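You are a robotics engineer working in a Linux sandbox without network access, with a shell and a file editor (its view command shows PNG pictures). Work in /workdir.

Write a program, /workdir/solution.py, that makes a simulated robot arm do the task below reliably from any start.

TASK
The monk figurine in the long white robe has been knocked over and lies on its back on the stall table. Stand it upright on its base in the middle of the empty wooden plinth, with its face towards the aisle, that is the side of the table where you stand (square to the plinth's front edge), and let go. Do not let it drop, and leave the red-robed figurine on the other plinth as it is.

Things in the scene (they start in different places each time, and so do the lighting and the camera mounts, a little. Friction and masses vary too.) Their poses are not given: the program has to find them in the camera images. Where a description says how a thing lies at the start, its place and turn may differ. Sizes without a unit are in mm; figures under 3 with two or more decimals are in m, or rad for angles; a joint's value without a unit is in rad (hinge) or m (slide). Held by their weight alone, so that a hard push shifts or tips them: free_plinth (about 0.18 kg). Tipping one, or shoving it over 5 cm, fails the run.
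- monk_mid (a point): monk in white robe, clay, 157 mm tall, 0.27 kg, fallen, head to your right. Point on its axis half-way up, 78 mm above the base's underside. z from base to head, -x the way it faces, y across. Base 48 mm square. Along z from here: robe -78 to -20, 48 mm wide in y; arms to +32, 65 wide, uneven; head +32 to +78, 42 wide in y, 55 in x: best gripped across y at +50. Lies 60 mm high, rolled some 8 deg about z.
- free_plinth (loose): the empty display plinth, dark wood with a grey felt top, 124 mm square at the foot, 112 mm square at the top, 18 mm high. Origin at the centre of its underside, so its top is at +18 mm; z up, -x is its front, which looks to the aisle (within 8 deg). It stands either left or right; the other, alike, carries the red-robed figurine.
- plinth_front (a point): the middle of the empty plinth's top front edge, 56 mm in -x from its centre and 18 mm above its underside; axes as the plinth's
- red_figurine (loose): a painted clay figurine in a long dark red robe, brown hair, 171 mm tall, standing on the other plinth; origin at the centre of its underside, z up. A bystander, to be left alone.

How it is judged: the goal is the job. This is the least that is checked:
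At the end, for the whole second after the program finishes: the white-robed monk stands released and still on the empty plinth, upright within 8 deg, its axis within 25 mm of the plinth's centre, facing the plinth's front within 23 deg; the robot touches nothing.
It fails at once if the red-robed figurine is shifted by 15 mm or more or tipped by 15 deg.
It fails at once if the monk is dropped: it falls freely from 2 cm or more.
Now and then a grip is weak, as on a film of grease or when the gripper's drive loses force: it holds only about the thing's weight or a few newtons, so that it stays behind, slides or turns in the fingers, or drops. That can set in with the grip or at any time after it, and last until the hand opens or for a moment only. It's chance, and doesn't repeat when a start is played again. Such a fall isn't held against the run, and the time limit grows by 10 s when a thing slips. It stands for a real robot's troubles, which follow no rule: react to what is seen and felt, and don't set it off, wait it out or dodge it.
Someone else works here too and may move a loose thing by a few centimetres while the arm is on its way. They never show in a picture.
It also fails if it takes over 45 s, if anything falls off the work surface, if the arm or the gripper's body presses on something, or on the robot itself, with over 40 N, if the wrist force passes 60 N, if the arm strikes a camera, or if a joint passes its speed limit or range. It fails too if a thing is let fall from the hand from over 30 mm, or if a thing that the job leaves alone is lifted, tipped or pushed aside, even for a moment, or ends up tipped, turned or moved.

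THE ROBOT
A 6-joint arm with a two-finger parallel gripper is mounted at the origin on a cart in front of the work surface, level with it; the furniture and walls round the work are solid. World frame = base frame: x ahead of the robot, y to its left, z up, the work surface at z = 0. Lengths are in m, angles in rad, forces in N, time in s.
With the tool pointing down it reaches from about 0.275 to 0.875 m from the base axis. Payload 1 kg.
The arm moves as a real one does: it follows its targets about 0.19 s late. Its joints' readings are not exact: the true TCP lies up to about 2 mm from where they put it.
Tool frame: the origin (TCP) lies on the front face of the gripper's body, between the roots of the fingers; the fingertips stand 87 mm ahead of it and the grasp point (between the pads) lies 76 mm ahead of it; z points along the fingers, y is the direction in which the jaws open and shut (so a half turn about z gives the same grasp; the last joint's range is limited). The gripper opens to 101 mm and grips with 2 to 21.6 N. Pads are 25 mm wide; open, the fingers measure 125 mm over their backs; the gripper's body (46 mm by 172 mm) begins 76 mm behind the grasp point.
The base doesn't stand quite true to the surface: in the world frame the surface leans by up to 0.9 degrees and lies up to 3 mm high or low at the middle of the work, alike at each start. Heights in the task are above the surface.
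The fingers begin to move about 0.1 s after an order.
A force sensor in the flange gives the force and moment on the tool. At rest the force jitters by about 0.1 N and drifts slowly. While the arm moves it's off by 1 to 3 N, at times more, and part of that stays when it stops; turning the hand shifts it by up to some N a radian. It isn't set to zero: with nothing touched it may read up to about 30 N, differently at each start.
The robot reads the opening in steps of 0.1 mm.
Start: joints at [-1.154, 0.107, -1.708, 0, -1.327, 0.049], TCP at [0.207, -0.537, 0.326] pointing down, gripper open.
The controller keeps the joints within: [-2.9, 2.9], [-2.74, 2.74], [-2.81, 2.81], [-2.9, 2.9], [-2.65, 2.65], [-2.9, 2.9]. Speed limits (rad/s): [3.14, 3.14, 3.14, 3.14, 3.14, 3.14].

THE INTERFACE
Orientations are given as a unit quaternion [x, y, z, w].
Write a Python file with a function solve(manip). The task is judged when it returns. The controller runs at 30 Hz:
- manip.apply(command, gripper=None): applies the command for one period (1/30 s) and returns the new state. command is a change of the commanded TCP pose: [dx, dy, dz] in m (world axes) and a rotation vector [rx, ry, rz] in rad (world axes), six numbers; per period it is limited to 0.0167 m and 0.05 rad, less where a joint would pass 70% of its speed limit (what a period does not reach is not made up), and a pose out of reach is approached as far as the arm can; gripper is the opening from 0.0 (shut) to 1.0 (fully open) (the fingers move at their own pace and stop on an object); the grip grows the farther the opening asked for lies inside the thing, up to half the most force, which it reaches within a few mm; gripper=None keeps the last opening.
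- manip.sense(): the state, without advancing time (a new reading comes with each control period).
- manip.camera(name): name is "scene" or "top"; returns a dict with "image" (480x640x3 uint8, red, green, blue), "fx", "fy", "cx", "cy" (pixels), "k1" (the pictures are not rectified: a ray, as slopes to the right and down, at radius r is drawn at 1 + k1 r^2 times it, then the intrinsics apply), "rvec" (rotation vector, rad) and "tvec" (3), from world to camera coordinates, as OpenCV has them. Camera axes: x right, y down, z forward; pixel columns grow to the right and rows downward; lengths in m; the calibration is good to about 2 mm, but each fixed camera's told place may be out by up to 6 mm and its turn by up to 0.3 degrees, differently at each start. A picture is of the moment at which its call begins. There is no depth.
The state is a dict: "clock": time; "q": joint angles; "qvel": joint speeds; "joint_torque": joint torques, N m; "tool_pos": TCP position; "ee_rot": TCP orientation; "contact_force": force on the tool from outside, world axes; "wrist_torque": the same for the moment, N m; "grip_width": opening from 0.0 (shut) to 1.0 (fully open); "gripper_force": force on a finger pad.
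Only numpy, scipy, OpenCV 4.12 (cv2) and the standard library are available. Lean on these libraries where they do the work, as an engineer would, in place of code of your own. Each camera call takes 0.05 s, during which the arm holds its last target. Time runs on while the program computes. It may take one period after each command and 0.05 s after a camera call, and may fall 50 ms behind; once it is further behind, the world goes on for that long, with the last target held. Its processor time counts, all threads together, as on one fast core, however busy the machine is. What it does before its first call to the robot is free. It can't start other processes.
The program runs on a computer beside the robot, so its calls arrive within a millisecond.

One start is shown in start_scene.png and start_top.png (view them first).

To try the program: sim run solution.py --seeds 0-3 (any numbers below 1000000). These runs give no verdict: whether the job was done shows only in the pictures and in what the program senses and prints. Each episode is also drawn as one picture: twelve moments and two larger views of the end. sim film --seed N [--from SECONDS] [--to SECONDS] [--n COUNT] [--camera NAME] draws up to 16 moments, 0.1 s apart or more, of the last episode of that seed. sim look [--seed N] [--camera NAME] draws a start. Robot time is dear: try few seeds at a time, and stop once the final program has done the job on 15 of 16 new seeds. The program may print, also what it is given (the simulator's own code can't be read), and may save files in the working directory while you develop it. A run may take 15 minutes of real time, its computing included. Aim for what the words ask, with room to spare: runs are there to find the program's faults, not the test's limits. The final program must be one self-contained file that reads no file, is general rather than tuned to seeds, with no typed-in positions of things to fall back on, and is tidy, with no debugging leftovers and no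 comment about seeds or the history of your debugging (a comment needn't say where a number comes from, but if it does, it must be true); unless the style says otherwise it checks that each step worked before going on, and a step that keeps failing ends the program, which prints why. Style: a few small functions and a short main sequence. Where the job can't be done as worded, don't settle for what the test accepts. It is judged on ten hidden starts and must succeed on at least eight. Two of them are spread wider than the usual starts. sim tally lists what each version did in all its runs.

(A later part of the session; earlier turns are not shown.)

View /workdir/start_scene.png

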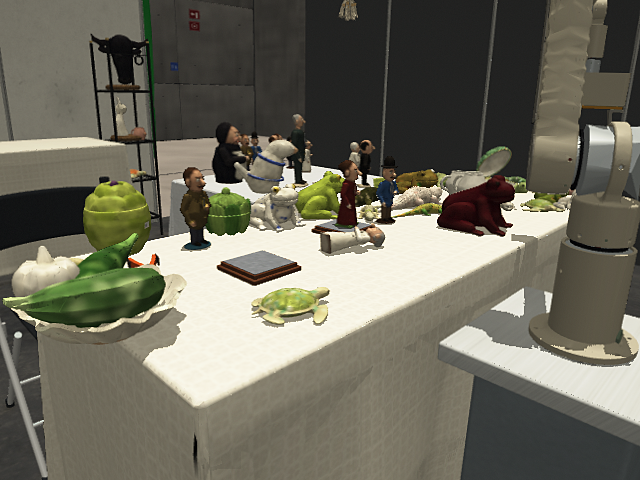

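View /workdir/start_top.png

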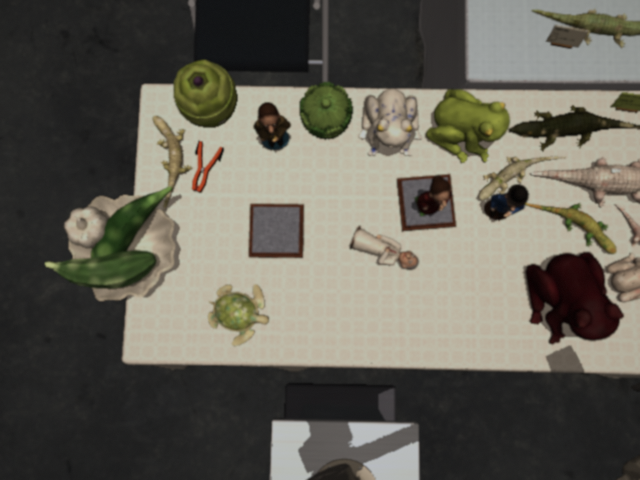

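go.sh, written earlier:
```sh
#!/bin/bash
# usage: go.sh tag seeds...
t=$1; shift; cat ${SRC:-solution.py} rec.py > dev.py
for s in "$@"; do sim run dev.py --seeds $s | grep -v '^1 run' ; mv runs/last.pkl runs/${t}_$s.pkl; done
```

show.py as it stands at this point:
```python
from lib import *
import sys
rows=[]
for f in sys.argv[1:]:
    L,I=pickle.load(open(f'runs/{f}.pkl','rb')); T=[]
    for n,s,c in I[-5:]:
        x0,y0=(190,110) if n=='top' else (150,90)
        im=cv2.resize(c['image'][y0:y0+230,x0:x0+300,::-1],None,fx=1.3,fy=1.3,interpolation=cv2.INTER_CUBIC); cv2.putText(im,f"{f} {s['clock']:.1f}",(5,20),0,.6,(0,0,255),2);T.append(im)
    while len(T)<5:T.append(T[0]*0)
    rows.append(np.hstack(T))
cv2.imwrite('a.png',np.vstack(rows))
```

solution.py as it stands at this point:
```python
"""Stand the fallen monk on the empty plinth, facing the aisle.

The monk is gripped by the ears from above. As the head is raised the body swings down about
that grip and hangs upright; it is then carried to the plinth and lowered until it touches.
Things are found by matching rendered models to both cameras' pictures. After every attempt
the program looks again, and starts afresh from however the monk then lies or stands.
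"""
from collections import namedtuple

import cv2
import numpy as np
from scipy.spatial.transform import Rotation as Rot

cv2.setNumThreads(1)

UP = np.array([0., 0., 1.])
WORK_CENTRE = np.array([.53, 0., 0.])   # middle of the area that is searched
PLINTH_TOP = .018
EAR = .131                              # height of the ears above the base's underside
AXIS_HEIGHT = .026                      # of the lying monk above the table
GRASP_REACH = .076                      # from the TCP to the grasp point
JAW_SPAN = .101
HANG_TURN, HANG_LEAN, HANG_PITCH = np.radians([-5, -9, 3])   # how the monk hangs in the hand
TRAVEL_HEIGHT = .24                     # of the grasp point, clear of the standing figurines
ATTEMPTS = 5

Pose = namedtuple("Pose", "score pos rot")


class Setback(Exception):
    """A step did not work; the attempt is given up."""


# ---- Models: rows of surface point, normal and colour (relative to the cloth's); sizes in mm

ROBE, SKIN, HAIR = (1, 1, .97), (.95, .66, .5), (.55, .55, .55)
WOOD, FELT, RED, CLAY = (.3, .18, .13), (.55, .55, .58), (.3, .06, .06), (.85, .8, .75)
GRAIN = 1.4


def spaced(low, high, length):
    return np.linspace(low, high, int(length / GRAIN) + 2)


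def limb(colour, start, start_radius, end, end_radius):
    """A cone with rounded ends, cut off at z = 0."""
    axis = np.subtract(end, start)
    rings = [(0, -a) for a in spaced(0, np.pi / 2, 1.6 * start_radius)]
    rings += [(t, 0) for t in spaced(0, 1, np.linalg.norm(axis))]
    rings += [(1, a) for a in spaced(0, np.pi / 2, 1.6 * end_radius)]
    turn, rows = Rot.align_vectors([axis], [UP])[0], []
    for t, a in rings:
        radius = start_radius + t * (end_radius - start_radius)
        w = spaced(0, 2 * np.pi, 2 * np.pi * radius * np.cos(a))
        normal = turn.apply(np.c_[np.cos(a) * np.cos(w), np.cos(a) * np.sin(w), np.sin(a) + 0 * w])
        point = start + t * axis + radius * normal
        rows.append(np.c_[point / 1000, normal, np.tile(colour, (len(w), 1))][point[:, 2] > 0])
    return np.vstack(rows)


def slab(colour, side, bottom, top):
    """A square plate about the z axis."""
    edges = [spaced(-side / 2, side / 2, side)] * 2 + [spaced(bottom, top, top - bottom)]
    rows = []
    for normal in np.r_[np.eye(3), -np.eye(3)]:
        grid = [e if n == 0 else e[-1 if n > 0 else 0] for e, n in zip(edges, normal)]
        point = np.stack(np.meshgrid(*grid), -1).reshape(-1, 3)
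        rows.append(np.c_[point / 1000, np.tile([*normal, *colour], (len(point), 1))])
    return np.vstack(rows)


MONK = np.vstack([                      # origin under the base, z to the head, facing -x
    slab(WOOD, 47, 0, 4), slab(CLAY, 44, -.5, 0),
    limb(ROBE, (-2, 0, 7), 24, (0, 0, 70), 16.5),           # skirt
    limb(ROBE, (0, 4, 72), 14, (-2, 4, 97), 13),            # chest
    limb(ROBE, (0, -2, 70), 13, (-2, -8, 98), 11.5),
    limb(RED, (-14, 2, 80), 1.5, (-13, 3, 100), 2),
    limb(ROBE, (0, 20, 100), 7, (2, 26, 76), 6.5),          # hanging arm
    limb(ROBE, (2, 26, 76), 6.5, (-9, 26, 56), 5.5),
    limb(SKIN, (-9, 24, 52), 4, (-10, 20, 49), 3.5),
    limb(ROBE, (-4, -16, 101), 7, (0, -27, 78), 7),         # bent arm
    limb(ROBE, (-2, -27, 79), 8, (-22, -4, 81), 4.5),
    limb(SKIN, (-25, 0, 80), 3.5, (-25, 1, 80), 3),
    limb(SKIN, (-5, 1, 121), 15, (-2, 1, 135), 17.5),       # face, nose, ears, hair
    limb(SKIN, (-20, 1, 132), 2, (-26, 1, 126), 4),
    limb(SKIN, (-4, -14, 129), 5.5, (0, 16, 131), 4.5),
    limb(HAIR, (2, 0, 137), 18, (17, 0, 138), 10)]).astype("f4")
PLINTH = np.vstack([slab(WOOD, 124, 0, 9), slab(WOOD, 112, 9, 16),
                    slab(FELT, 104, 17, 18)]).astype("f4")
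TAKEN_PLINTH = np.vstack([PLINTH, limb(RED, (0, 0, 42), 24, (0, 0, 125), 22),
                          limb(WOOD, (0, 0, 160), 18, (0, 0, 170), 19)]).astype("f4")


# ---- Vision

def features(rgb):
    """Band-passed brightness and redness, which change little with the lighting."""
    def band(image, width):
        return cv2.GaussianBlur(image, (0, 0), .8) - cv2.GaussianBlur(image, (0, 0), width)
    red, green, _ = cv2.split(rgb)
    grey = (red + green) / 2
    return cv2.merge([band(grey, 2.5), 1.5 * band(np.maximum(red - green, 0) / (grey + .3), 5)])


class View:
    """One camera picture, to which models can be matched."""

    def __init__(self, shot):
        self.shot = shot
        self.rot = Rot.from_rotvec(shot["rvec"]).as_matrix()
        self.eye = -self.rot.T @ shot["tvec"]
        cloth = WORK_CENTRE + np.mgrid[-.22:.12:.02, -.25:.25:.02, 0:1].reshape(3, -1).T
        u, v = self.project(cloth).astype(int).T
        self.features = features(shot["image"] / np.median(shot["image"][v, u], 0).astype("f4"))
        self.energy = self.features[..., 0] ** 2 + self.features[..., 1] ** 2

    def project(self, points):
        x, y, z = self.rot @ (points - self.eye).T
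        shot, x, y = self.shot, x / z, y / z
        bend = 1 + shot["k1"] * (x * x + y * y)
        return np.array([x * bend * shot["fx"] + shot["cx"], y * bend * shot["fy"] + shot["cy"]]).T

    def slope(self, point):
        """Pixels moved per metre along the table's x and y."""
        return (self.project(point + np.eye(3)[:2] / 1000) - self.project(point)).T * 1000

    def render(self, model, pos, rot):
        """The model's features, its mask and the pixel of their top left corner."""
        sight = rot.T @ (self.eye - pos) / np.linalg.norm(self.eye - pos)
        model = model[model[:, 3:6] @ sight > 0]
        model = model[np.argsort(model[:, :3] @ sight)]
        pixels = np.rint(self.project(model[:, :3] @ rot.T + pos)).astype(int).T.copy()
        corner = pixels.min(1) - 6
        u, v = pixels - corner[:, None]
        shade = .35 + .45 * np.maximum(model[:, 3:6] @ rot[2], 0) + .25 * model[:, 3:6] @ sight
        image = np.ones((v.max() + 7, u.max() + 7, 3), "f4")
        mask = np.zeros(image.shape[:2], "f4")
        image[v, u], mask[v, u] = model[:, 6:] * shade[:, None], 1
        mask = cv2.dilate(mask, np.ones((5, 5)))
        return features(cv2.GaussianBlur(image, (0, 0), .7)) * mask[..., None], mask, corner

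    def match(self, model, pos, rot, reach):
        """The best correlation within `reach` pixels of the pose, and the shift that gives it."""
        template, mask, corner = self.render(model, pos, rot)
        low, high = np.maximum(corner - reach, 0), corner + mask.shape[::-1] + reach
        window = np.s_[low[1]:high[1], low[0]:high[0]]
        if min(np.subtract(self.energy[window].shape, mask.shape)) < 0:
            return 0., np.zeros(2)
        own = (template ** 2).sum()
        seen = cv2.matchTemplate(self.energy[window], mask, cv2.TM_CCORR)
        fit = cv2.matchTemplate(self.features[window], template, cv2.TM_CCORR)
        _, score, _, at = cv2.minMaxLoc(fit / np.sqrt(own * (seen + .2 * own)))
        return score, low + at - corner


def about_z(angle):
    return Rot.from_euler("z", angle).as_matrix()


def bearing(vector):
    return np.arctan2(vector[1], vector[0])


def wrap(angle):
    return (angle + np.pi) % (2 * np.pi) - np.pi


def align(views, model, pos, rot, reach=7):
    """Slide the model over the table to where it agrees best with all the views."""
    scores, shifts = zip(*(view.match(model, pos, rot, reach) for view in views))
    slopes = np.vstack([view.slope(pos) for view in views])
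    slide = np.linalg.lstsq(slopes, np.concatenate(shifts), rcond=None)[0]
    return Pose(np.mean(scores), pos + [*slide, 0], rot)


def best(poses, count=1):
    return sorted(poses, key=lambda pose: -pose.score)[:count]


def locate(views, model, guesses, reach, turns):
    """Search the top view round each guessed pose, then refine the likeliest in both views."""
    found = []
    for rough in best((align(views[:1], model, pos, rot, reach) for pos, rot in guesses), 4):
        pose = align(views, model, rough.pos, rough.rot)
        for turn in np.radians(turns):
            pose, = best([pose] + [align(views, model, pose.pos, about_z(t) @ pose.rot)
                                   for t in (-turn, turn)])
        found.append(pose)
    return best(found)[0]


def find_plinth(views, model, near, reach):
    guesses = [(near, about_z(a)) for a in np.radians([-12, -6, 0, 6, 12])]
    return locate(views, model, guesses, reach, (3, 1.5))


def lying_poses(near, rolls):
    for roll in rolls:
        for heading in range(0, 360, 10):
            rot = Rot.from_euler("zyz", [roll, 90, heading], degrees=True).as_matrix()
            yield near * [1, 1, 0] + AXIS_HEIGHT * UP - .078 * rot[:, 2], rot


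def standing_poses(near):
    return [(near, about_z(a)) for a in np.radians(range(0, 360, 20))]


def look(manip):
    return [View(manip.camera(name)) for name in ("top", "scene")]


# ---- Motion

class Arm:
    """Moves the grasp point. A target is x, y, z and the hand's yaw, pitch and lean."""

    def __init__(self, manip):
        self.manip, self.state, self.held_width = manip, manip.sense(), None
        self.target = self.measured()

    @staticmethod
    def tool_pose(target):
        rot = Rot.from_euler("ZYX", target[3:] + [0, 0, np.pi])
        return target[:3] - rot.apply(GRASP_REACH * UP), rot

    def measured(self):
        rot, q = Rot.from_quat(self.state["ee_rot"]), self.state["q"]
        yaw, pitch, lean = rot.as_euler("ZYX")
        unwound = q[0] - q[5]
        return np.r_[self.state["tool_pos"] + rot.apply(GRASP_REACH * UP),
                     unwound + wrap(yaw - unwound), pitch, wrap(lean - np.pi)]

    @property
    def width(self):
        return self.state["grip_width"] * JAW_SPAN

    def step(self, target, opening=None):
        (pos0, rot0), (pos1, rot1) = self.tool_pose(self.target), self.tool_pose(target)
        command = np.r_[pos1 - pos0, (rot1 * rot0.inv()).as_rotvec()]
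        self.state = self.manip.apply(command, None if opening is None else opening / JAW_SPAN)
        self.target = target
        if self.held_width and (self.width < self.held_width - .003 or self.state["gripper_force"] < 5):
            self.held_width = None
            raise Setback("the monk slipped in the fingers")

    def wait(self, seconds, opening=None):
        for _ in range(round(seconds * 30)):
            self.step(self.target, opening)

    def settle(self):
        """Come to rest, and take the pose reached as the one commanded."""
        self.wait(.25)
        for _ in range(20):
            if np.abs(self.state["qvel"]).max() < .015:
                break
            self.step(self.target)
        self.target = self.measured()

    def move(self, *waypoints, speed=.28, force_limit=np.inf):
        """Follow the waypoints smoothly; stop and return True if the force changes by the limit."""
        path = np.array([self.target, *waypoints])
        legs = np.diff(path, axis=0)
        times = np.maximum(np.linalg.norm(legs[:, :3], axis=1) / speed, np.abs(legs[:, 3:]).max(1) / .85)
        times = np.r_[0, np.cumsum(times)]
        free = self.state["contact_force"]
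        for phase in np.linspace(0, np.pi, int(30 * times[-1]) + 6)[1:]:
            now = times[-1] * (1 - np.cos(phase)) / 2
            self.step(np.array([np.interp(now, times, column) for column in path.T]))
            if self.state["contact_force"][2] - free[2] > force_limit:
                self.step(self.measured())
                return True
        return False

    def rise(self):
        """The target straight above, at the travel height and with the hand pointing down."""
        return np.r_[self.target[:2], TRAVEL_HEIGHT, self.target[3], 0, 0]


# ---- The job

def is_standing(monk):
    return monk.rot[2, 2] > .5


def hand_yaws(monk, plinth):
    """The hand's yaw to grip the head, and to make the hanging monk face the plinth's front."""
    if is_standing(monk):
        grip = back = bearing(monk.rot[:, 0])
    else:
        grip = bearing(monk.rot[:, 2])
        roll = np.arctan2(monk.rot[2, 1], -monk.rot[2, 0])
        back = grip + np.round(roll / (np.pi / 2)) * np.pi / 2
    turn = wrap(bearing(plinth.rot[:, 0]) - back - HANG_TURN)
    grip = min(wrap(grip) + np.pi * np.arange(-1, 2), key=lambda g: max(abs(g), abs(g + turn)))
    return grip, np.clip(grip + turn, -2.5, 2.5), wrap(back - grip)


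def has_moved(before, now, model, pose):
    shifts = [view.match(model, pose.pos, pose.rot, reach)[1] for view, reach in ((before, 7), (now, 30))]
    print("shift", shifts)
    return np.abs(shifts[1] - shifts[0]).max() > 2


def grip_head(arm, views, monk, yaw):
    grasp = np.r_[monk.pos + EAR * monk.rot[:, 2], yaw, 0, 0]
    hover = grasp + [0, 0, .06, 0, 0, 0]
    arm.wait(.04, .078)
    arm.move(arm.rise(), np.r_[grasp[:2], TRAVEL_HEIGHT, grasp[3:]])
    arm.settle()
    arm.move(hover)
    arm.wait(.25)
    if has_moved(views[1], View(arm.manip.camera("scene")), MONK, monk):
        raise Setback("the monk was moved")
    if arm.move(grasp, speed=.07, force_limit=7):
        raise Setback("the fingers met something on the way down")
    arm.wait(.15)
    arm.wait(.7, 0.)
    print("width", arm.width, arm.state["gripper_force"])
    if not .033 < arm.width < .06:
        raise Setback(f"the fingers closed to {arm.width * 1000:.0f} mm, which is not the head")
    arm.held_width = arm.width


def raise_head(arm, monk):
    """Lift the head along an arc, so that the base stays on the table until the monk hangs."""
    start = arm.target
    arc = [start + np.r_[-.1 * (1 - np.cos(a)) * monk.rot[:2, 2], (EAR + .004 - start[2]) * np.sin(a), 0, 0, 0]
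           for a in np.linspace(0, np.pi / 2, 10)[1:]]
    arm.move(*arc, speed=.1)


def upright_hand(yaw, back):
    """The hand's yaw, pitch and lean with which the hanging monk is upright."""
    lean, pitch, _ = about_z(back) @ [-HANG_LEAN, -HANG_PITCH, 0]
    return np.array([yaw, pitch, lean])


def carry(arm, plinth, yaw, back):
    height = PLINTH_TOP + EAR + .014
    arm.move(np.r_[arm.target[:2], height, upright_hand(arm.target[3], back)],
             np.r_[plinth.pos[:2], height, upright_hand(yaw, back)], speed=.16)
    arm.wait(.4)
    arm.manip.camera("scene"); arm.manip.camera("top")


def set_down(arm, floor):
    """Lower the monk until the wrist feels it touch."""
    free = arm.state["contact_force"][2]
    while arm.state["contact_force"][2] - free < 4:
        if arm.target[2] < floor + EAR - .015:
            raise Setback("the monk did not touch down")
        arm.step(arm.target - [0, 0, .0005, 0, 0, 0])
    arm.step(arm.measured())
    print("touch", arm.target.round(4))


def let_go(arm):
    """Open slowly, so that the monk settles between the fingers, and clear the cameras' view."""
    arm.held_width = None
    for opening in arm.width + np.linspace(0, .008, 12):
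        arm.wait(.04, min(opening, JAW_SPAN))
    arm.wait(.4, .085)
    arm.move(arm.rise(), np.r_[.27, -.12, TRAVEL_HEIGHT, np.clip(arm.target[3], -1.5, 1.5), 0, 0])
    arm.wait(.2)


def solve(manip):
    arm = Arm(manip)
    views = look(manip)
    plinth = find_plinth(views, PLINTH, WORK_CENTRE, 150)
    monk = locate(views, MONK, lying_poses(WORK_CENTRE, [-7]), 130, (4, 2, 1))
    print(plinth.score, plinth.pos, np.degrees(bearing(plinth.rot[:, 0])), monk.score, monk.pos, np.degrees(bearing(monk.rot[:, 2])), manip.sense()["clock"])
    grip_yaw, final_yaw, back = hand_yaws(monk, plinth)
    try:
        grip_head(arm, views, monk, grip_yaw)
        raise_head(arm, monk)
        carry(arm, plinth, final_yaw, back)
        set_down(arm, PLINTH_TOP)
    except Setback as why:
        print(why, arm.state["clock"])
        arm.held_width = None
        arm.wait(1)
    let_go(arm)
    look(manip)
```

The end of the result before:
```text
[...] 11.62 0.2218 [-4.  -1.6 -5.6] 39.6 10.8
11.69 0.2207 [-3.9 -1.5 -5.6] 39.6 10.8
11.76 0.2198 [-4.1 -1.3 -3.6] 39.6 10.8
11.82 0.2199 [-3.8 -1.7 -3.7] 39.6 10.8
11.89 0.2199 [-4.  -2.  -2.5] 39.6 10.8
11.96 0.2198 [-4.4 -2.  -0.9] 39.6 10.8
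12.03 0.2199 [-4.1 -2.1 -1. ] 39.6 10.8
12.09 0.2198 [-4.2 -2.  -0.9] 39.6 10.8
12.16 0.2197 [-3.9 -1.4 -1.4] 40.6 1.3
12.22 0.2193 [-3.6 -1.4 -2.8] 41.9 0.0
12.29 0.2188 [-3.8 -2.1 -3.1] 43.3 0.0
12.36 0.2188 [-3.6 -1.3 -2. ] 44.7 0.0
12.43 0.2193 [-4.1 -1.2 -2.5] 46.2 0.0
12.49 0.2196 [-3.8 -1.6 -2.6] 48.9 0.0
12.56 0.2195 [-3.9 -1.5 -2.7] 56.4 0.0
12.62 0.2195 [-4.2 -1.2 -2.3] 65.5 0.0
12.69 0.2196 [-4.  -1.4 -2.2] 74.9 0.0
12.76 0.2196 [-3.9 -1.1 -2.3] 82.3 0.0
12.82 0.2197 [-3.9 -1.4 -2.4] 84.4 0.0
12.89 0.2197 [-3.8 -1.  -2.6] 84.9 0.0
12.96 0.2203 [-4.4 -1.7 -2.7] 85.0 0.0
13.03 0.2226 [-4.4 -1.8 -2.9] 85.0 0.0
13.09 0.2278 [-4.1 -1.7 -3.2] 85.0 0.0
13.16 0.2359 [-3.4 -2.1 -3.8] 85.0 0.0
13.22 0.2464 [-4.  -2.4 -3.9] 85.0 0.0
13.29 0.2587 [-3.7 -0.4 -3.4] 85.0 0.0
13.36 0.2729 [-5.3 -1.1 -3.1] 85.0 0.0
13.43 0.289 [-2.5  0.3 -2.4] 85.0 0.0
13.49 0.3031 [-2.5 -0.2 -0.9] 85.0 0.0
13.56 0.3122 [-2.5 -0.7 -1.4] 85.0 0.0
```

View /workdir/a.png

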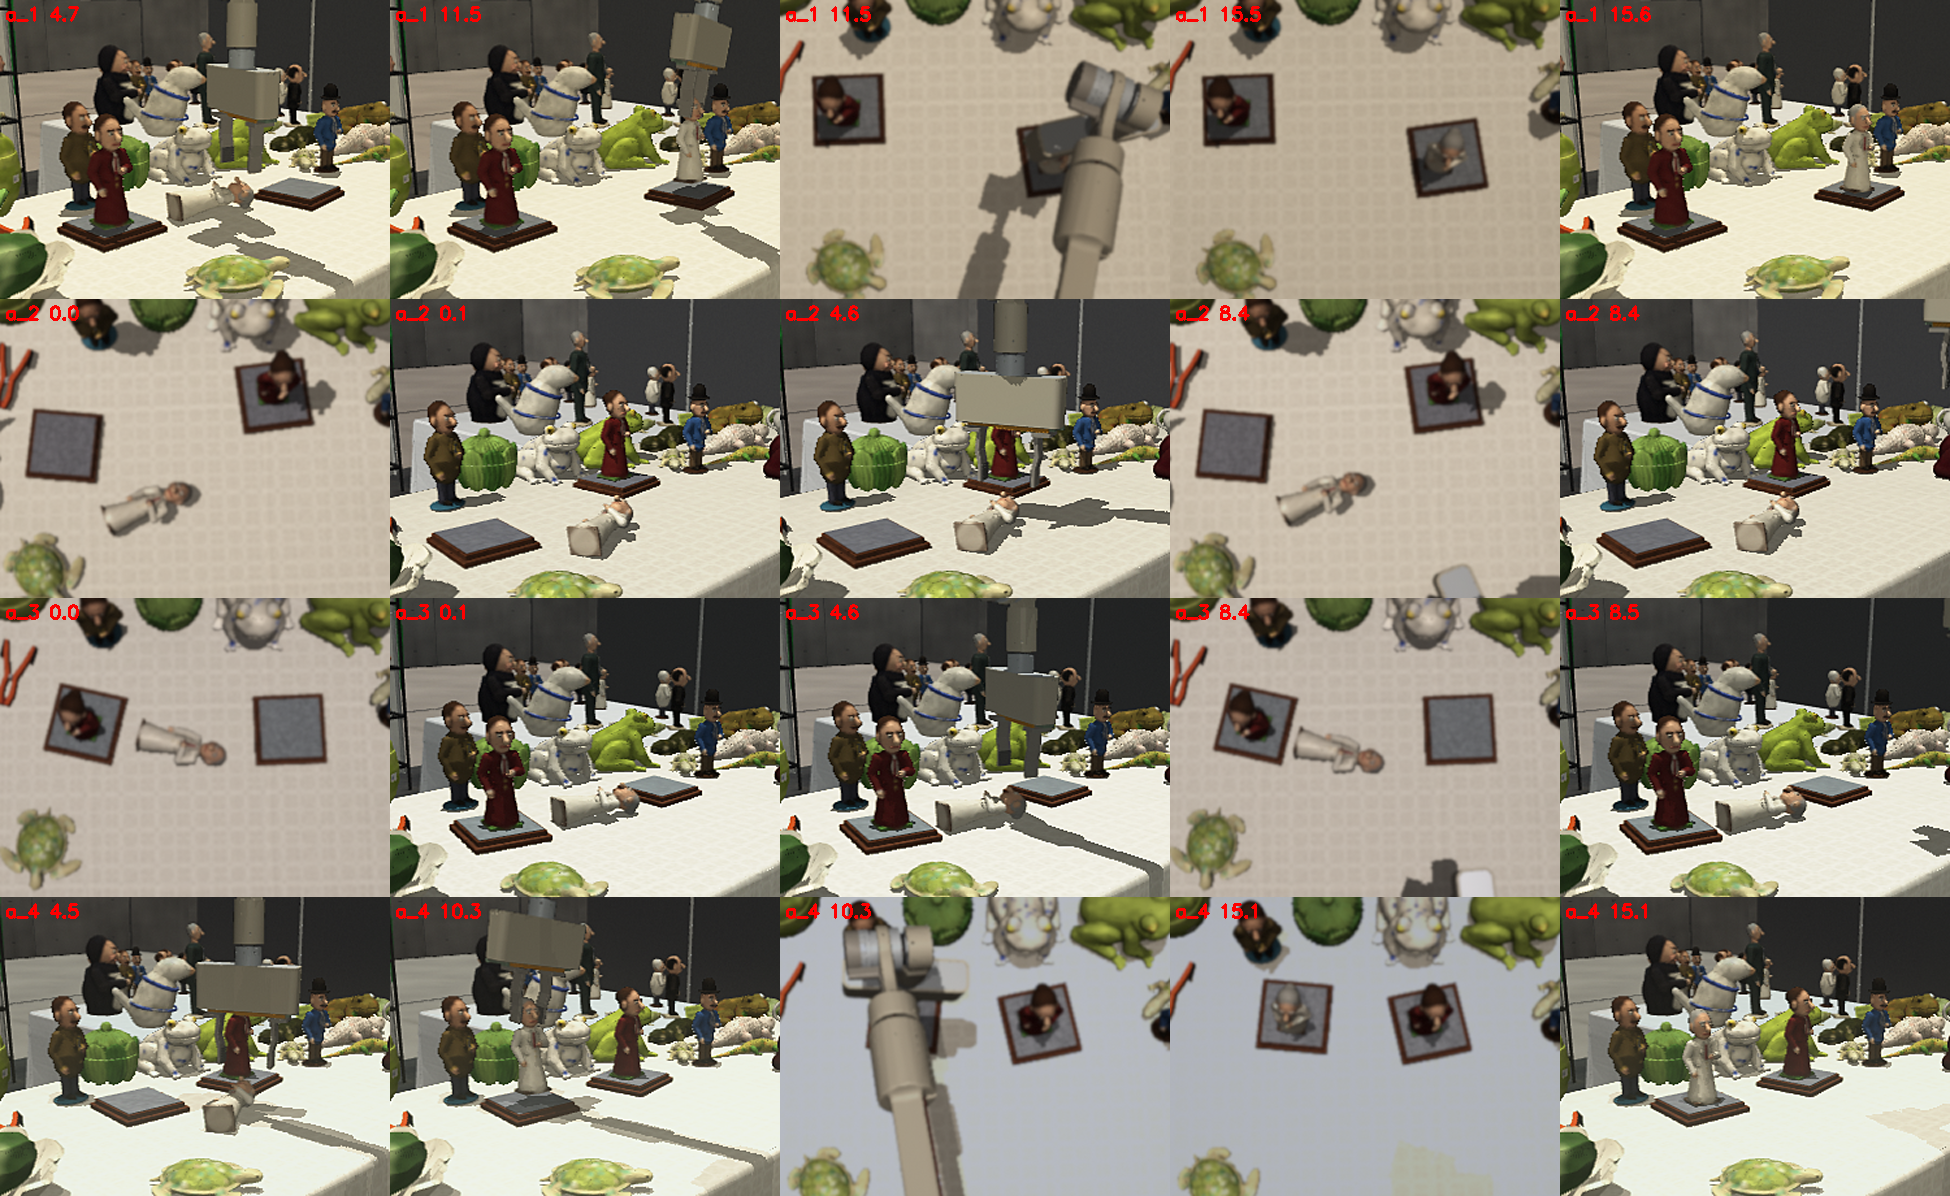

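```bash
cd /workdir; sed -i 's|    arm.wait(.15)$|    arm.wait(.15); arm.manip.camera("scene")|' solution.py; ./go.sh a 5 6 7 8 9 10 11 12 | grep -v -e drawn -e printed
```

```text
seed 5: ran (16.39 s, 0.69 s of it while the program computed)
  peaks (forces smoothed over 0.04 s; joint_speed as a share of its limit): {'wrist_N': 3.62, 'joint_speed': 0.57}
    0.7283205389976501 [ 0.53376488 -0.22386643  0.        ] -3.0000000000000004 0.6158967614173889 [0.5932823  0.03903385 0.026     ] -95.0 0.7917
    shift [array([-2, -1]), array([-2, -1])]
    width 0.03983053404804448 10.80029113393865
    touch [ 0.5361 -0.2236  0.1464  0.0347 -0.0565  0.1567]
seed 6: ran (18.06 s, 0.76 s of it while the program computed)
  peaks (forces smoothed over 0.04 s; joint_speed as a share of its limit): {'wrist_N': 4.27, 'joint_speed': 0.51}
    0.7589349448680878 [0.56065255 0.23271666 0.        ] -1.5000000000000002 0.576286792755127 [0.59412345 0.09609917 0.026     ] -128.00000000000003 0.8583
    shift [array([-1, -1]), array([-1, -1])]
    width 0.03983053404804448 10.800077845196938
    touch [ 0.5635  0.2335  0.1448  0.0612 -0.0581  0.1581]
seed 7: ran (16.82 s, 0.72 s of it while the program computed)
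  peaks (forces smoothed over 0.04 s; joint_speed as a share of its limit): {'wrist_N': 2.8, 'joint_speed': 0.44}
    0.7314198315143585 [ 0.53925297 -0.21322906  0.        ] -4.500000000000001 0.5974229276180267 [0.46547111 0.16382555 0.026     ] -63.99999999999998 0.825
    shift [array([1, 3]), array([1, 4])]
    width 0.03983053404804448 10.799788242935193
    touch [ 0.5412 -0.2128  0.1468  0.009  -0.0562  0.1564]
seed 8: ran (9.27 s, 0.68 s of it while the program computed)
  peaks (forces smoothed over 0.04 s; joint_speed as a share of its limit): {'wrist_N': 2.64, 'joint_speed': 0.45}; upsets: ['white_monk was moved 16 mm at 4.0 s']
    0.7473876774311066 [0.61805284 0.06698894 0.        ] 4.500000000000001 0.5634777247905731 [0.46039327 0.12208078 0.026     ] -105.00000000000001 0.7833
    shift [array([-1, -2]), array([-8, -1])]
    the monk was moved 4.4167
seed 9: ran (9.52 s, 0.77 s of it while the program computed)
  peaks (forces smoothed over 0.04 s; joint_speed as a share of its limit): {'wrist_N': 2.69, 'joint_speed': 0.46}; upsets: ['white_monk was moved 22 mm at 4.1 s']
    0.7923299074172974 [ 0.62437575 -0.06560255  0.        ] 4.5 0.5931781530380249 [0.46442242 0.1591055  0.026     ] -107.0 0.8667
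    shift [array([1, 1]), array([12,  2])]
    the monk was moved 4.6
seed 10: ran (17.54 s, 0.81 s of it while the program computed)
  peaks (forces smoothed over 0.04 s; joint_speed as a share of its limit): {'wrist_N': 3.51, 'joint_speed': 0.5}
    0.7142899930477142 [0.63036549 0.18456744 0.        ] -6.000000000000001 0.5755684077739716 [0.46852095 0.04210197 0.026     ] -116.00000000000001 0.9083
    shift [array([0, 0]), array([0, 0])]
    width 0.03993480246178281 10.800123261578847
    touch [ 0.6329  0.1849  0.1437 -0.0175 -0.0574  0.1576]
seed 11: ran (16.18 s, 0.72 s of it while the program computed)
  peaks (forces smoothed over 0.04 s; joint_speed as a share of its limit): {'wrist_N': 3.55, 'joint_speed': 0.54}
    0.7656631469726562 [0.62865307 0.06555479 0.        ] -7.500000000000001 0.4654216468334198 [ 0.50202958 -0.02271238  0.026     ] -89.00000000000001 0.8167
    shift [array([-1,  0]), array([-1,  0])]
    width 0.03983053404804448 10.799781326204538
    touch [ 0.631   0.0663  0.1486 -0.0437 -0.0569  0.1585]
seed 12: ran (17.4 s, 0.77 s of it while the program computed)
  peaks (forces smoothed over 0.04 s; joint_speed as a share of its limit): {'wrist_N': 3.66, 'joint_speed': 0.43}
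    0.6632987856864929 [0.63437056 0.18464765 0.        ] -15.000000000000002 0.58354052901268 [0.59267417 0.03864401 0.026     ] -110.99999999999999 0.8667
    shift [array([ 1, -1]), array([ 1, -1])]
    width 0.03983053404804448 10.799616982130829
    touch [ 0.6372  0.1849  0.1446 -0.1746 -0.0579  0.1589]
```

```bash
cd /workdir; python3 - <<'E'
s=open('solution.py').read()
s=s.replace('''        self.shot = shot
''','''        self.shot, self.centre = shot, np.array([shot["cx"], shot["cy"]])
''').replace('''        return np.array([x * bend * shot["fx"] + shot["cx"], y * bend * shot["fy"] + shot["cy"]]).T
''','''        return np.array([x * bend * shot["fx"], y * bend * shot["fy"]]).T + self.centre
''').replace('''along the table's x and y."""
        return (self.project(point + np.eye(3)[:2] / 1000)''','''along x, y and z."""
        return (self.project(point + np.eye(3) / 1000)''')
a=s.index('def align('); b=s.index('# ---- Motion')
s=s[:a]+'''def align(views, model, pos, rot, reach, axes=2):
    """Shift the model, in x and y or in z too, to where it agrees best with all the views."""
    scores, shifts = zip(*(view.match(model, pos, rot, reach) for view in views))
    slopes = np.vstack([view.slope(pos) for view in views]) * (np.arange(3) < axes)
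    return Pose(np.mean(scores), pos + np.linalg.lstsq(slopes, np.concatenate(shifts))[0], rot)


def best(poses, count=1):
    return sorted(poses, key=lambda pose: -pose.score)[:count]


def polish(views, model, pose, turns, axes):
    """Try each turn (a rotation vector) both ways, and keep what fits better."""
    for turn in turns:
        turned = Rot.from_rotvec([turn, -turn], degrees=True).as_matrix() @ pose.rot
        pose, = best([pose] + [align(views, model, pose.pos, rot, 10, axes) for rot in turned])
    return pose


def locate(views, model, guesses, reach, axes=2):
    """Search the top view round each guessed pose, then refine the likeliest in both views."""
    rough = best((align(views[:1], model, pos, rot, reach) for pos, rot in guesses), 6)
    close = best((align(views, model, pos, rot, 14, axes) for _, pos, rot in rough), 2)
    return best(polish(views, model, pose, np.outer([4, 2, 1], UP), axes) for pose in close)[0]


def find_plinth(views, model, places, reach):
    guesses = [(pos, about_z(a)) for pos in places for a in np.radians(range(-20, 21, 8))]
    return locate(views, model, guesses, reach)


def find_lying(views, near, rolls, reach):
    rots = Rot.from_euler("zyz", [(roll, 90, heading) for roll in rolls for heading in range(0, 360, 10)],
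                          degrees=True).as_matrix()
    middle = near * [1, 1, 0] + AXIS_HEIGHT * UP
    return locate(views, MONK, [(middle - .078 * rot[:, 2], rot) for rot in rots], reach, 3)


def find_standing(views, near):
    guesses = [(near * [1, 1, 0] + PLINTH_TOP / 2 * UP, about_z(a)) for a in np.radians(range(0, 360, 15))]
    return locate(views, MONK, guesses, 30, 3)


def look(manip):
    return [View(manip.camera(name)) for name in ("top", "scene")]


def reconcile(views, plinth):
    """Take out the cameras' disagreement, as it shows at the plinth."""
    for view in views:
        view.centre = view.centre + view.match(PLINTH, plinth.pos, plinth.rot, 10)[1]


'''+s[b:]
open('solution.py','w').write(s)
E
cat > t3.py <<'E'
from solution import *; import time,pickle,sys
np.set_printoptions(precision=3,suppress=True)
def d(m,p):
    if is_standing(m): return f"S {m.score:.2f} {(m.pos-p.pos)*1000//1} face {np.degrees(wrap(bearing(m.rot[:,0])-bearing(p.rot[:,0]))):.0f}"
    return f"L {m.score:.2f} {(m.pos+.13*m.rot[:,2])*1000//1} hd {np.degrees(bearing(m.rot[:,2])):.0f} roll {np.degrees(np.arctan2(m.rot[2, 1], -m.rot[2, 0])):.0f}"
for f in sys.argv[1:]:
    L,I=pickle.load(open(f'runs/{f}.pkl','rb'))
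    V=[View(I[0][2]),View(I[1][2])]
    p=find_plinth(V,PLINTH,[WORK_CENTRE],150); r=find_plinth(V,TAKEN_PLINTH,p.pos+[[0,.32,0],[0,-.32,0]],88); wrong=find_plinth(V,PLINTH,[r.pos],10)
    reconcile(V,p); m=find_lying(V,WORK_CENTRE,[-7],130)
    print(f,f"{p.score:.2f} wrong {wrong.score:.2f} red {r.score:.2f}",r.pos[:2],d(m,p))
    V=[View(I[-2][2]),View(I[-1][2])]
    near=[s for s in L if s['tool_pos'][2]<.24][-1]['tool_pos']
    t0=time.process_time();p2=find_plinth(V,PLINTH,[p.pos],30); reconcile(V,p2); t1=time.process_time()
    s=find_standing(V,near); t2=time.process_time(); l=find_lying(V,near,[-7,90,180,270],80); t3=time.process_time()
    print(f"     {p2.score:.2f}",((p2.pos-p.pos)*1000).round(),d(s,p2),'|',d(l,p2),np.diff([t0,t1,t2,t3]).round(2))
E
OMP_NUM_THREADS=1 python3 t3.py a_{1..12}; python3 show.py a_5 a_6 a_7 a_10 a_11 a_12
```

View /workdir/a.png

```text
a_1 0.77 wrong 0.64 red 0.50 [0.631 0.219] L 0.58 [572.  -7.  22.] hd -104 roll -7
     0.74 [-1. -1.  0.] S 0.35 [-4. 11. 16.] face -19 | L 0.30 [595. -90.   8.] hd 11 roll -90 [0.23 0.22 1.07]
a_2 0.77 wrong 0.65 red 0.57 [ 0.669 -0.133] L 0.53 [490.  43.  23.] hd -70 roll -7
     0.77 [ 1. -1.  0.] S 0.24 [ -88. -206.   25.] face -86 | L 0.53 [508.  32.  23.] hd -70 roll -7 [0.26 0.23 1.06]
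a_3 0.74 wrong 0.71 red 0.55 [0.621 0.203] L 0.58 [560. -19.  23.] hd -106 roll -7
     0.76 [ 0. -1.  0.] S 0.19 [-53.  73.  13.] face 99 | L 0.56 [548.   1.  22.] hd -106 roll -7 [0.22 0.2  1.02]
a_4 0.74 wrong 0.59 red 0.50 [ 0.637 -0.113] L 0.57 [536. -15.  24.] hd -65 roll -7
     0.71 [-0.  0.  0.] S 0.44 [-10.  -1.  17.] face -2 | L 0.28 [725.  75.  16.] hd -10 roll 180 [0.23 0.22 1.11]
a_5 0.73 wrong 0.64 red 0.48 [0.666 0.174] L 0.62 [581. -91.  23.] hd -97 roll -7
     0.71 [-1. -1.  0.] S 0.34 [-7.  2. 17.] face 0 | L 0.30 [ 594. -192.    2.] hd 2 roll -90 [0.23 0.22 1.08]
a_6 0.74 wrong 0.63 red 0.49 [ 0.645 -0.168] L 0.58 [515.  -7.  24.] hd -128 roll -7
     0.72 [-0.  1.  0.] S 0.42 [ 1. -5. 15.] face 21 | L 0.29 [625. 268.  -1.] hd 2 roll -90 [0.24 0.22 1.04]
a_7 0.73 wrong 0.67 red 0.53 [0.662 0.162] L 0.60 [523.  45.  21.] hd -64 roll -7
     0.72 [1. 0. 0.] S 0.35 [-11.  -3.  16.] face 7 | L 0.28 [ 621. -213.   10.] hd -8 roll 180 [0.22 0.22 1.07]
a_8 0.75 wrong 0.65 red 0.57 [ 0.666 -0.137] L 0.57 [424.  -4.  25.] hd -106 roll -7
     0.72 [-1. -1.  0.] S 0.21 [-185.  -52.    5.] face 55 | L 0.58 [433.   8.  25.] hd -106 roll -7 [0.25 0.23 1.04]
a_9 0.79 wrong 0.68 red 0.58 [0.672 0.153] L 0.61 [428.  34.  25.] hd -106 roll -7
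     0.79 [-1.  0.  0.] S 0.20 [-212.  123.   23.] face 118 | L 0.62 [409.  24.  24.] hd -107 roll -7 [0.22 0.23 1.11]
a_10 0.72 wrong 0.65 red 0.48 [ 0.643 -0.186] L 0.58 [412. -74.  24.] hd -115 roll -7
     0.69 [0. 0. 0.] S 0.40 [-2. -3. 17.] face 0 | L 0.29 [697. 215.  -3.] hd -2 roll 90 [0.22 0.2  0.98]
a_11 0.76 wrong 0.56 red 0.56 [ 0.644 -0.104] L 0.47 [ 506. -152.   24.] hd -88 roll -7
     0.70 [-0.  0.  0.] S 0.38 [-15.   0.  18.] face -22 | L 0.31 [697.  92.  -1.] hd -4 roll -90 [0.23 0.22 1.06]
a_12 0.67 wrong 0.50 red 0.38 [ 0.675 -0.148] L 0.58 [545. -83.  25.] hd -112 roll -7
     0.49 [0. 0. 0.] S 0.41 [ 0. -2. 15.] face 0 | L 0.29 [558. 275.  38.] hd 161 roll -7 [0.24 0.22 1.04]
```

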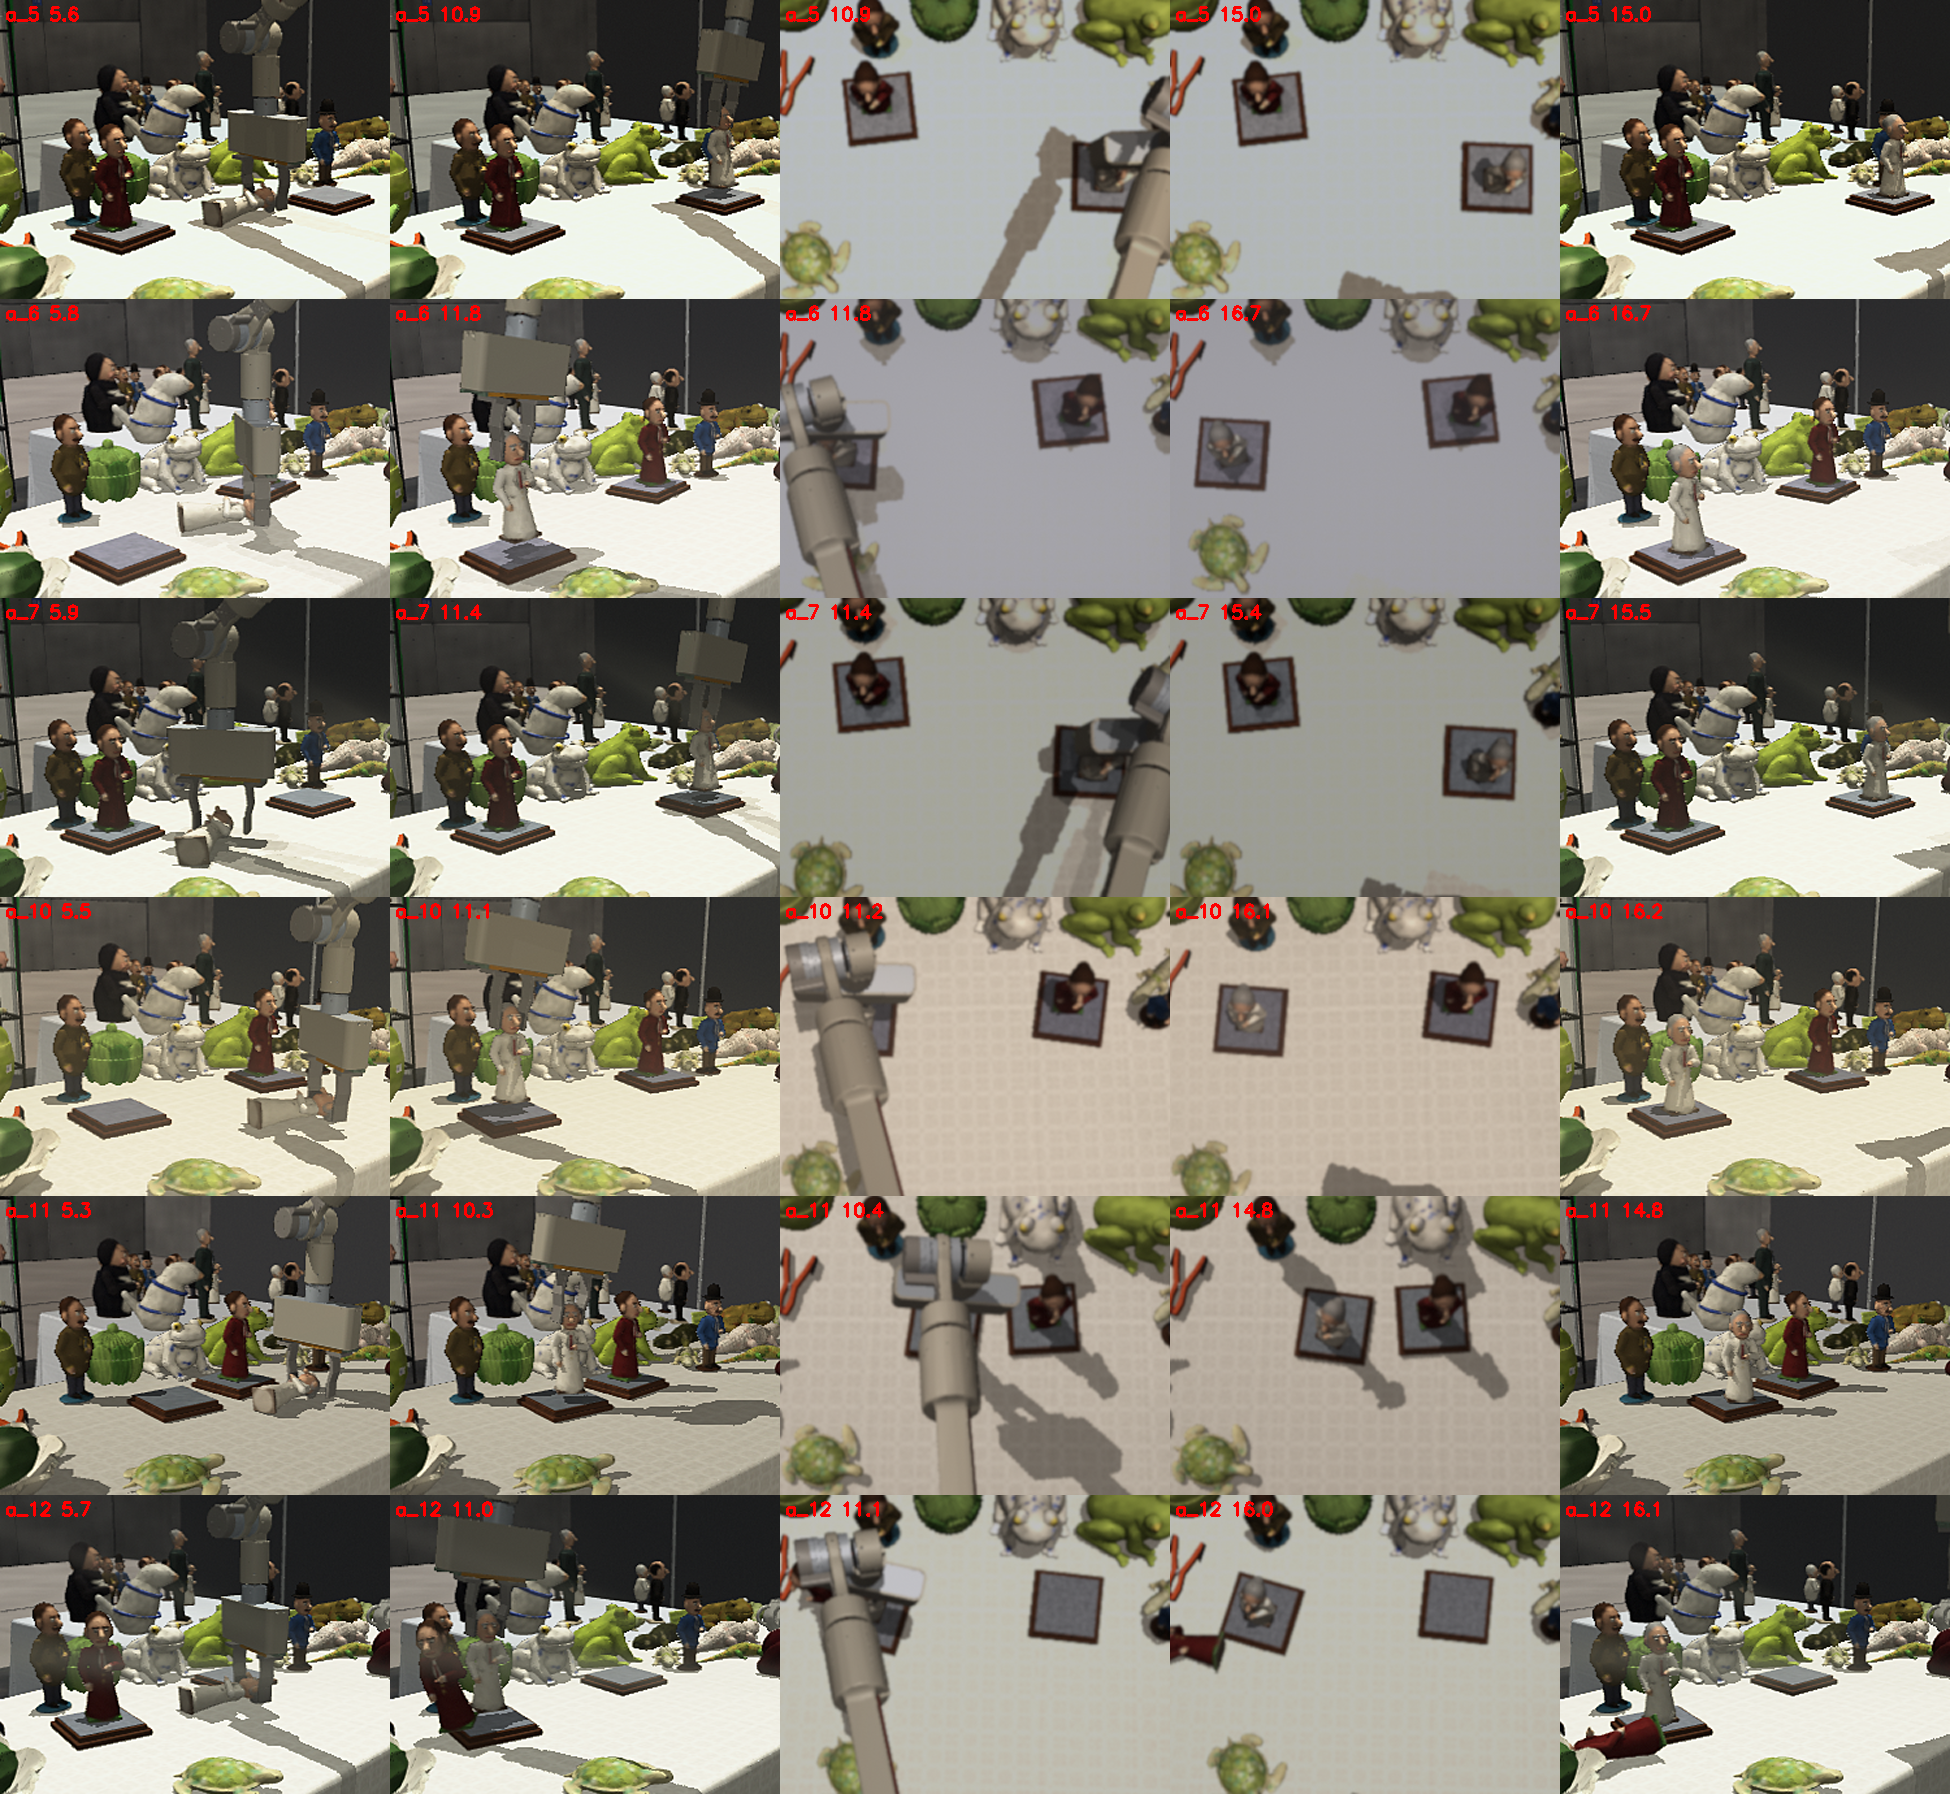

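```bash
cd /workdir; python3 - <<'E'
s=open('solution.py').read()
a=s.index('TAKEN_PLINTH'); b=s.index('# ---- Vision')
s=s[:a]+'\n\n'+s[b:]
a=s.index('class View'); b=s.index('    def project')
s=s[:a]+'''class View:
    """One camera picture, to which models can be matched."""

    def __init__(self, shot):
        self.shot, self.centre = shot, np.array([shot["cx"], shot["cy"]])
        self.rot = Rot.from_rotvec(shot["rvec"]).as_matrix()
        self.eye = -self.rot.T @ shot["tvec"]
        cloth = WORK_CENTRE + np.mgrid[-.22:.12:.02, -.25:.25:.02, 0:1].reshape(3, -1).T
        u, v = self.project(cloth).astype(int).T
        self.rgb = shot["image"] / np.median(shot["image"][v, u], 0).astype("f4")
        self.backdrop, self.features = np.ones_like(self.rgb), features(self.rgb)

    def subtract(self, backdrop):
        """Match from now on only what differs from this picture of the scene."""
        self.backdrop, self.features = backdrop, self.features - features(backdrop)

    def without(self, model, pose):
        """The picture with the thing painted over in the cloth's colour."""
        _, mask, (u, v) = self.render(model, pose.pos, pose.rot)
        picture = self.rgb.copy()
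        picture[v:v + mask.shape[0], u:u + mask.shape[1]][mask > 0] = 1
        return picture

'''+s[b:]
a=s.index('        image = np.ones((v.max()'); b=s.index('    def match')
s=s[:a]+'''        size = np.array([u.max(), v.max()]) + 7
        behind = cv2.getRectSubPix(self.backdrop, size, corner + (size - 1) / 2)
        if on_cloth:
            behind[:] = 1
        colour, cover = np.zeros_like(behind), np.zeros_like(behind)
        colour[v, u], cover[v, u] = model[:, 6:] * shade[:, None], 1
        image = behind + cv2.GaussianBlur(colour - cover * behind, (0, 0), .7)
        mask = cv2.dilate(cover[..., 0], np.ones((5, 5)))
        return (features(image) - features(behind)) * mask[..., None], mask, corner

'''+s[b:]
s=s.replace("def render(self, model, pos, rot):","def render(self, model, pos, rot, on_cloth=False):").replace("corner = self.render(model, pos, rot)\n","corner = self.render(model, pos, rot, on_cloth=reach > 40)\n")
a=s.index('        window = np.s_'); b=s.index('        _, score, _, at')
s=s[:a]+'''        window = self.features[low[1]:max(high[1], 0), low[0]:max(high[0], 0)]
        if min(np.subtract(window.shape[:2], mask.shape)) < 0:
            return 0., np.zeros(2)
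        own = (template ** 2).sum()
        seen = cv2.matchTemplate(window[..., 0] ** 2 + window[..., 1] ** 2, mask, cv2.TM_CCORR)
        fit = cv2.matchTemplate(window, template, cv2.TM_CCORR)
'''+s[b:]
s=s.replace('''def find_plinth(views, model, places, reach):
    guesses = [(pos, about_z(a)) for pos in places for a in np.radians(range(-20, 21, 8))]
    return locate(views, model, guesses, reach)
''','''def find_plinth(views, places, reach):
    guesses = [(pos, about_z(a)) for pos in places for a in np.radians(range(-20, 21, 8))]
    return locate(views, PLINTH, guesses, reach)


def find_plinths(views):
    """The empty plinth and the other one, whose middle is dark with the red figurine."""
    def brightness(plinth):
        middle = views[0].project(plinth.pos + .05 * UP)
        return np.median(cv2.getRectSubPix(views[0].rgb, (17, 17), middle)[..., 1])
    first = find_plinth(views, [WORK_CENTRE], 150)
    second = find_plinth(views, first.pos + [[0, .32, 0], [0, -.32, 0]], 88)
    print(brightness(first), brightness(second))
    return sorted((first, second), key=brightness, reverse=True)
''')
open('solution.py','w').write(s)
s=open('t3.py').read()
s=s.replace("p=find_plinth(V,PLINTH,[WORK_CENTRE],150); r=find_plinth(V,TAKEN_PLINTH,p.pos+[[0,.32,0],[0,-.32,0]],88); wrong=find_plinth(V,PLINTH,[r.pos],10)","p,r=find_plinths(V)").replace(" wrong {wrong.score:.2f}","").replace("V,PLINTH,[p","V,[p")
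s=s.replace("    V=[View(I[-2]","    B=[v.without(MONK,m) for v in V]\n    V=[View(I[-2]").replace("reconcile(V,p2);","reconcile(V,p2); [v.subtract(b) for v,b in zip(V,B)];")
open('t3.py','w').write(s)
E
OMP_NUM_THREADS=1 python3 t3.py a_{1..12}
```

```text
0.5040498 0.11602712
a_1 0.77 red 0.64 [0.631 0.219] L 0.58 [572.  -7.  22.] hd -104 roll -7
     0.74 [-1. -1.  0.] S 0.59 [-3.  9.  9.] face -19 | L 0.20 [ 540. -145.   21.] hd -155 roll 180 [0.29 0.26 1.14]
0.49602064 0.11406772
a_2 0.77 red 0.66 [ 0.666 -0.135] L 0.53 [490.  43.  23.] hd -70 roll -7
     0.77 [ 1. -1.  0.] S 0.22 [-106. -191.    9.] face 179 | L 0.54 [507.  32.  25.] hd -70 roll -7 [0.3  0.25 1.09]
0.56763524 0.12726672
a_3 0.74 red 0.71 [0.621 0.203] L 0.58 [560. -19.  23.] hd -106 roll -7
     0.76 [ 0. -1.  0.] S 0.26 [-15. 198. -10.] face 137 | L 0.59 [550.   1.  19.] hd -106 roll -7 [0.23 0.2  1.01]
0.60460895 0.26739722
a_4 0.74 red 0.59 [ 0.635 -0.114] L 0.57 [536. -15.  24.] hd -65 roll -7
     0.71 [-0.  0.  0.] S 0.63 [-8. -2. 15.] face -1 | L 0.25 [655. 138.  26.] hd 141 roll -90 [0.26 0.21 1.04]
0.6336118 0.10916062
a_5 0.73 red 0.63 [0.665 0.174] L 0.62 [581. -91.  23.] hd -97 roll -7
     0.71 [-1. -1.  0.] S 0.54 [-5. -1.  8.] face 1 | L 0.23 [ 546. -250.   29.] hd 4 roll 180 [0.25 0.22 1.09]
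0.64943385 0.23744616
a_6 0.74 red 0.63 [ 0.646 -0.167] L 0.58 [515.  -7.  24.] hd -128 roll -7
     0.72 [-0.  1.  0.] S 0.58 [ 2. -5. 16.] face 25 | L 0.17 [555. 249.  34.] hd 160 roll -90 [0.26 0.24 1.07]
0.54913694 0.17457488
a_7 0.73 red 0.68 [0.662 0.162] L 0.60 [523.  45.  21.] hd -64 roll -7
     0.72 [1. 0. 0.] S 0.63 [-12.  -3.  14.] face -1 | L 0.28 [ 515. -240.   63.] hd -78 roll -90 [0.26 0.23 1.16]
0.6399358 0.07398378
a_8 0.75 red 0.66 [ 0.667 -0.137] L 0.57 [424.  -4.  25.] hd -106 roll -7
     0.72 [-1. -1.  0.] S 0.20 [-189.  -23.   15.] face 130 | L 0.57 [433.   8.  27.] hd -106 roll -7 [0.25 0.21 1.07]
0.6155742 0.06847526
a_9 0.79 red 0.68 [0.672 0.153] L 0.61 [428.  34.  25.] hd -106 roll -7
     0.79 [-1.  0.  0.] S 0.19 [-221.  118.   26.] face 131 | L 0.63 [409.  24.  25.] hd -107 roll -7 [0.27 0.25 1.11]
0.5304869 0.21446986
a_10 0.72 red 0.65 [ 0.641 -0.187] L 0.58 [412. -74.  24.] hd -115 roll -7
     0.69 [0. 0. 0.] S 0.65 [-1. -4. 15.] face 0 | L 0.23 [645. 211.  25.] hd 126 roll -90 [0.26 0.23 1.13]
0.5861405 0.091340825
a_11 0.76 red 0.56 [ 0.643 -0.104] L 0.47 [ 506. -152.   24.] hd -88 roll -7
     0.70 [-0.  0.  0.] S 0.50 [-12.   1.   9.] face -16 | L 0.25 [617.  81.  39.] hd 144 roll -90 [0.26 0.23 1.08]
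0.13493879 0.5112001
a_12 0.50 red 0.67 [0.635 0.184] L 0.58 [544. -82.  25.] hd -111 roll -7
     0.69 [0. 1. 0.] S 0.49 [-17. 334.   8.] face 47 | L 0.36 [564. 280.  25.] hd 142 roll -7 [0.25 0.22 1.12]
```

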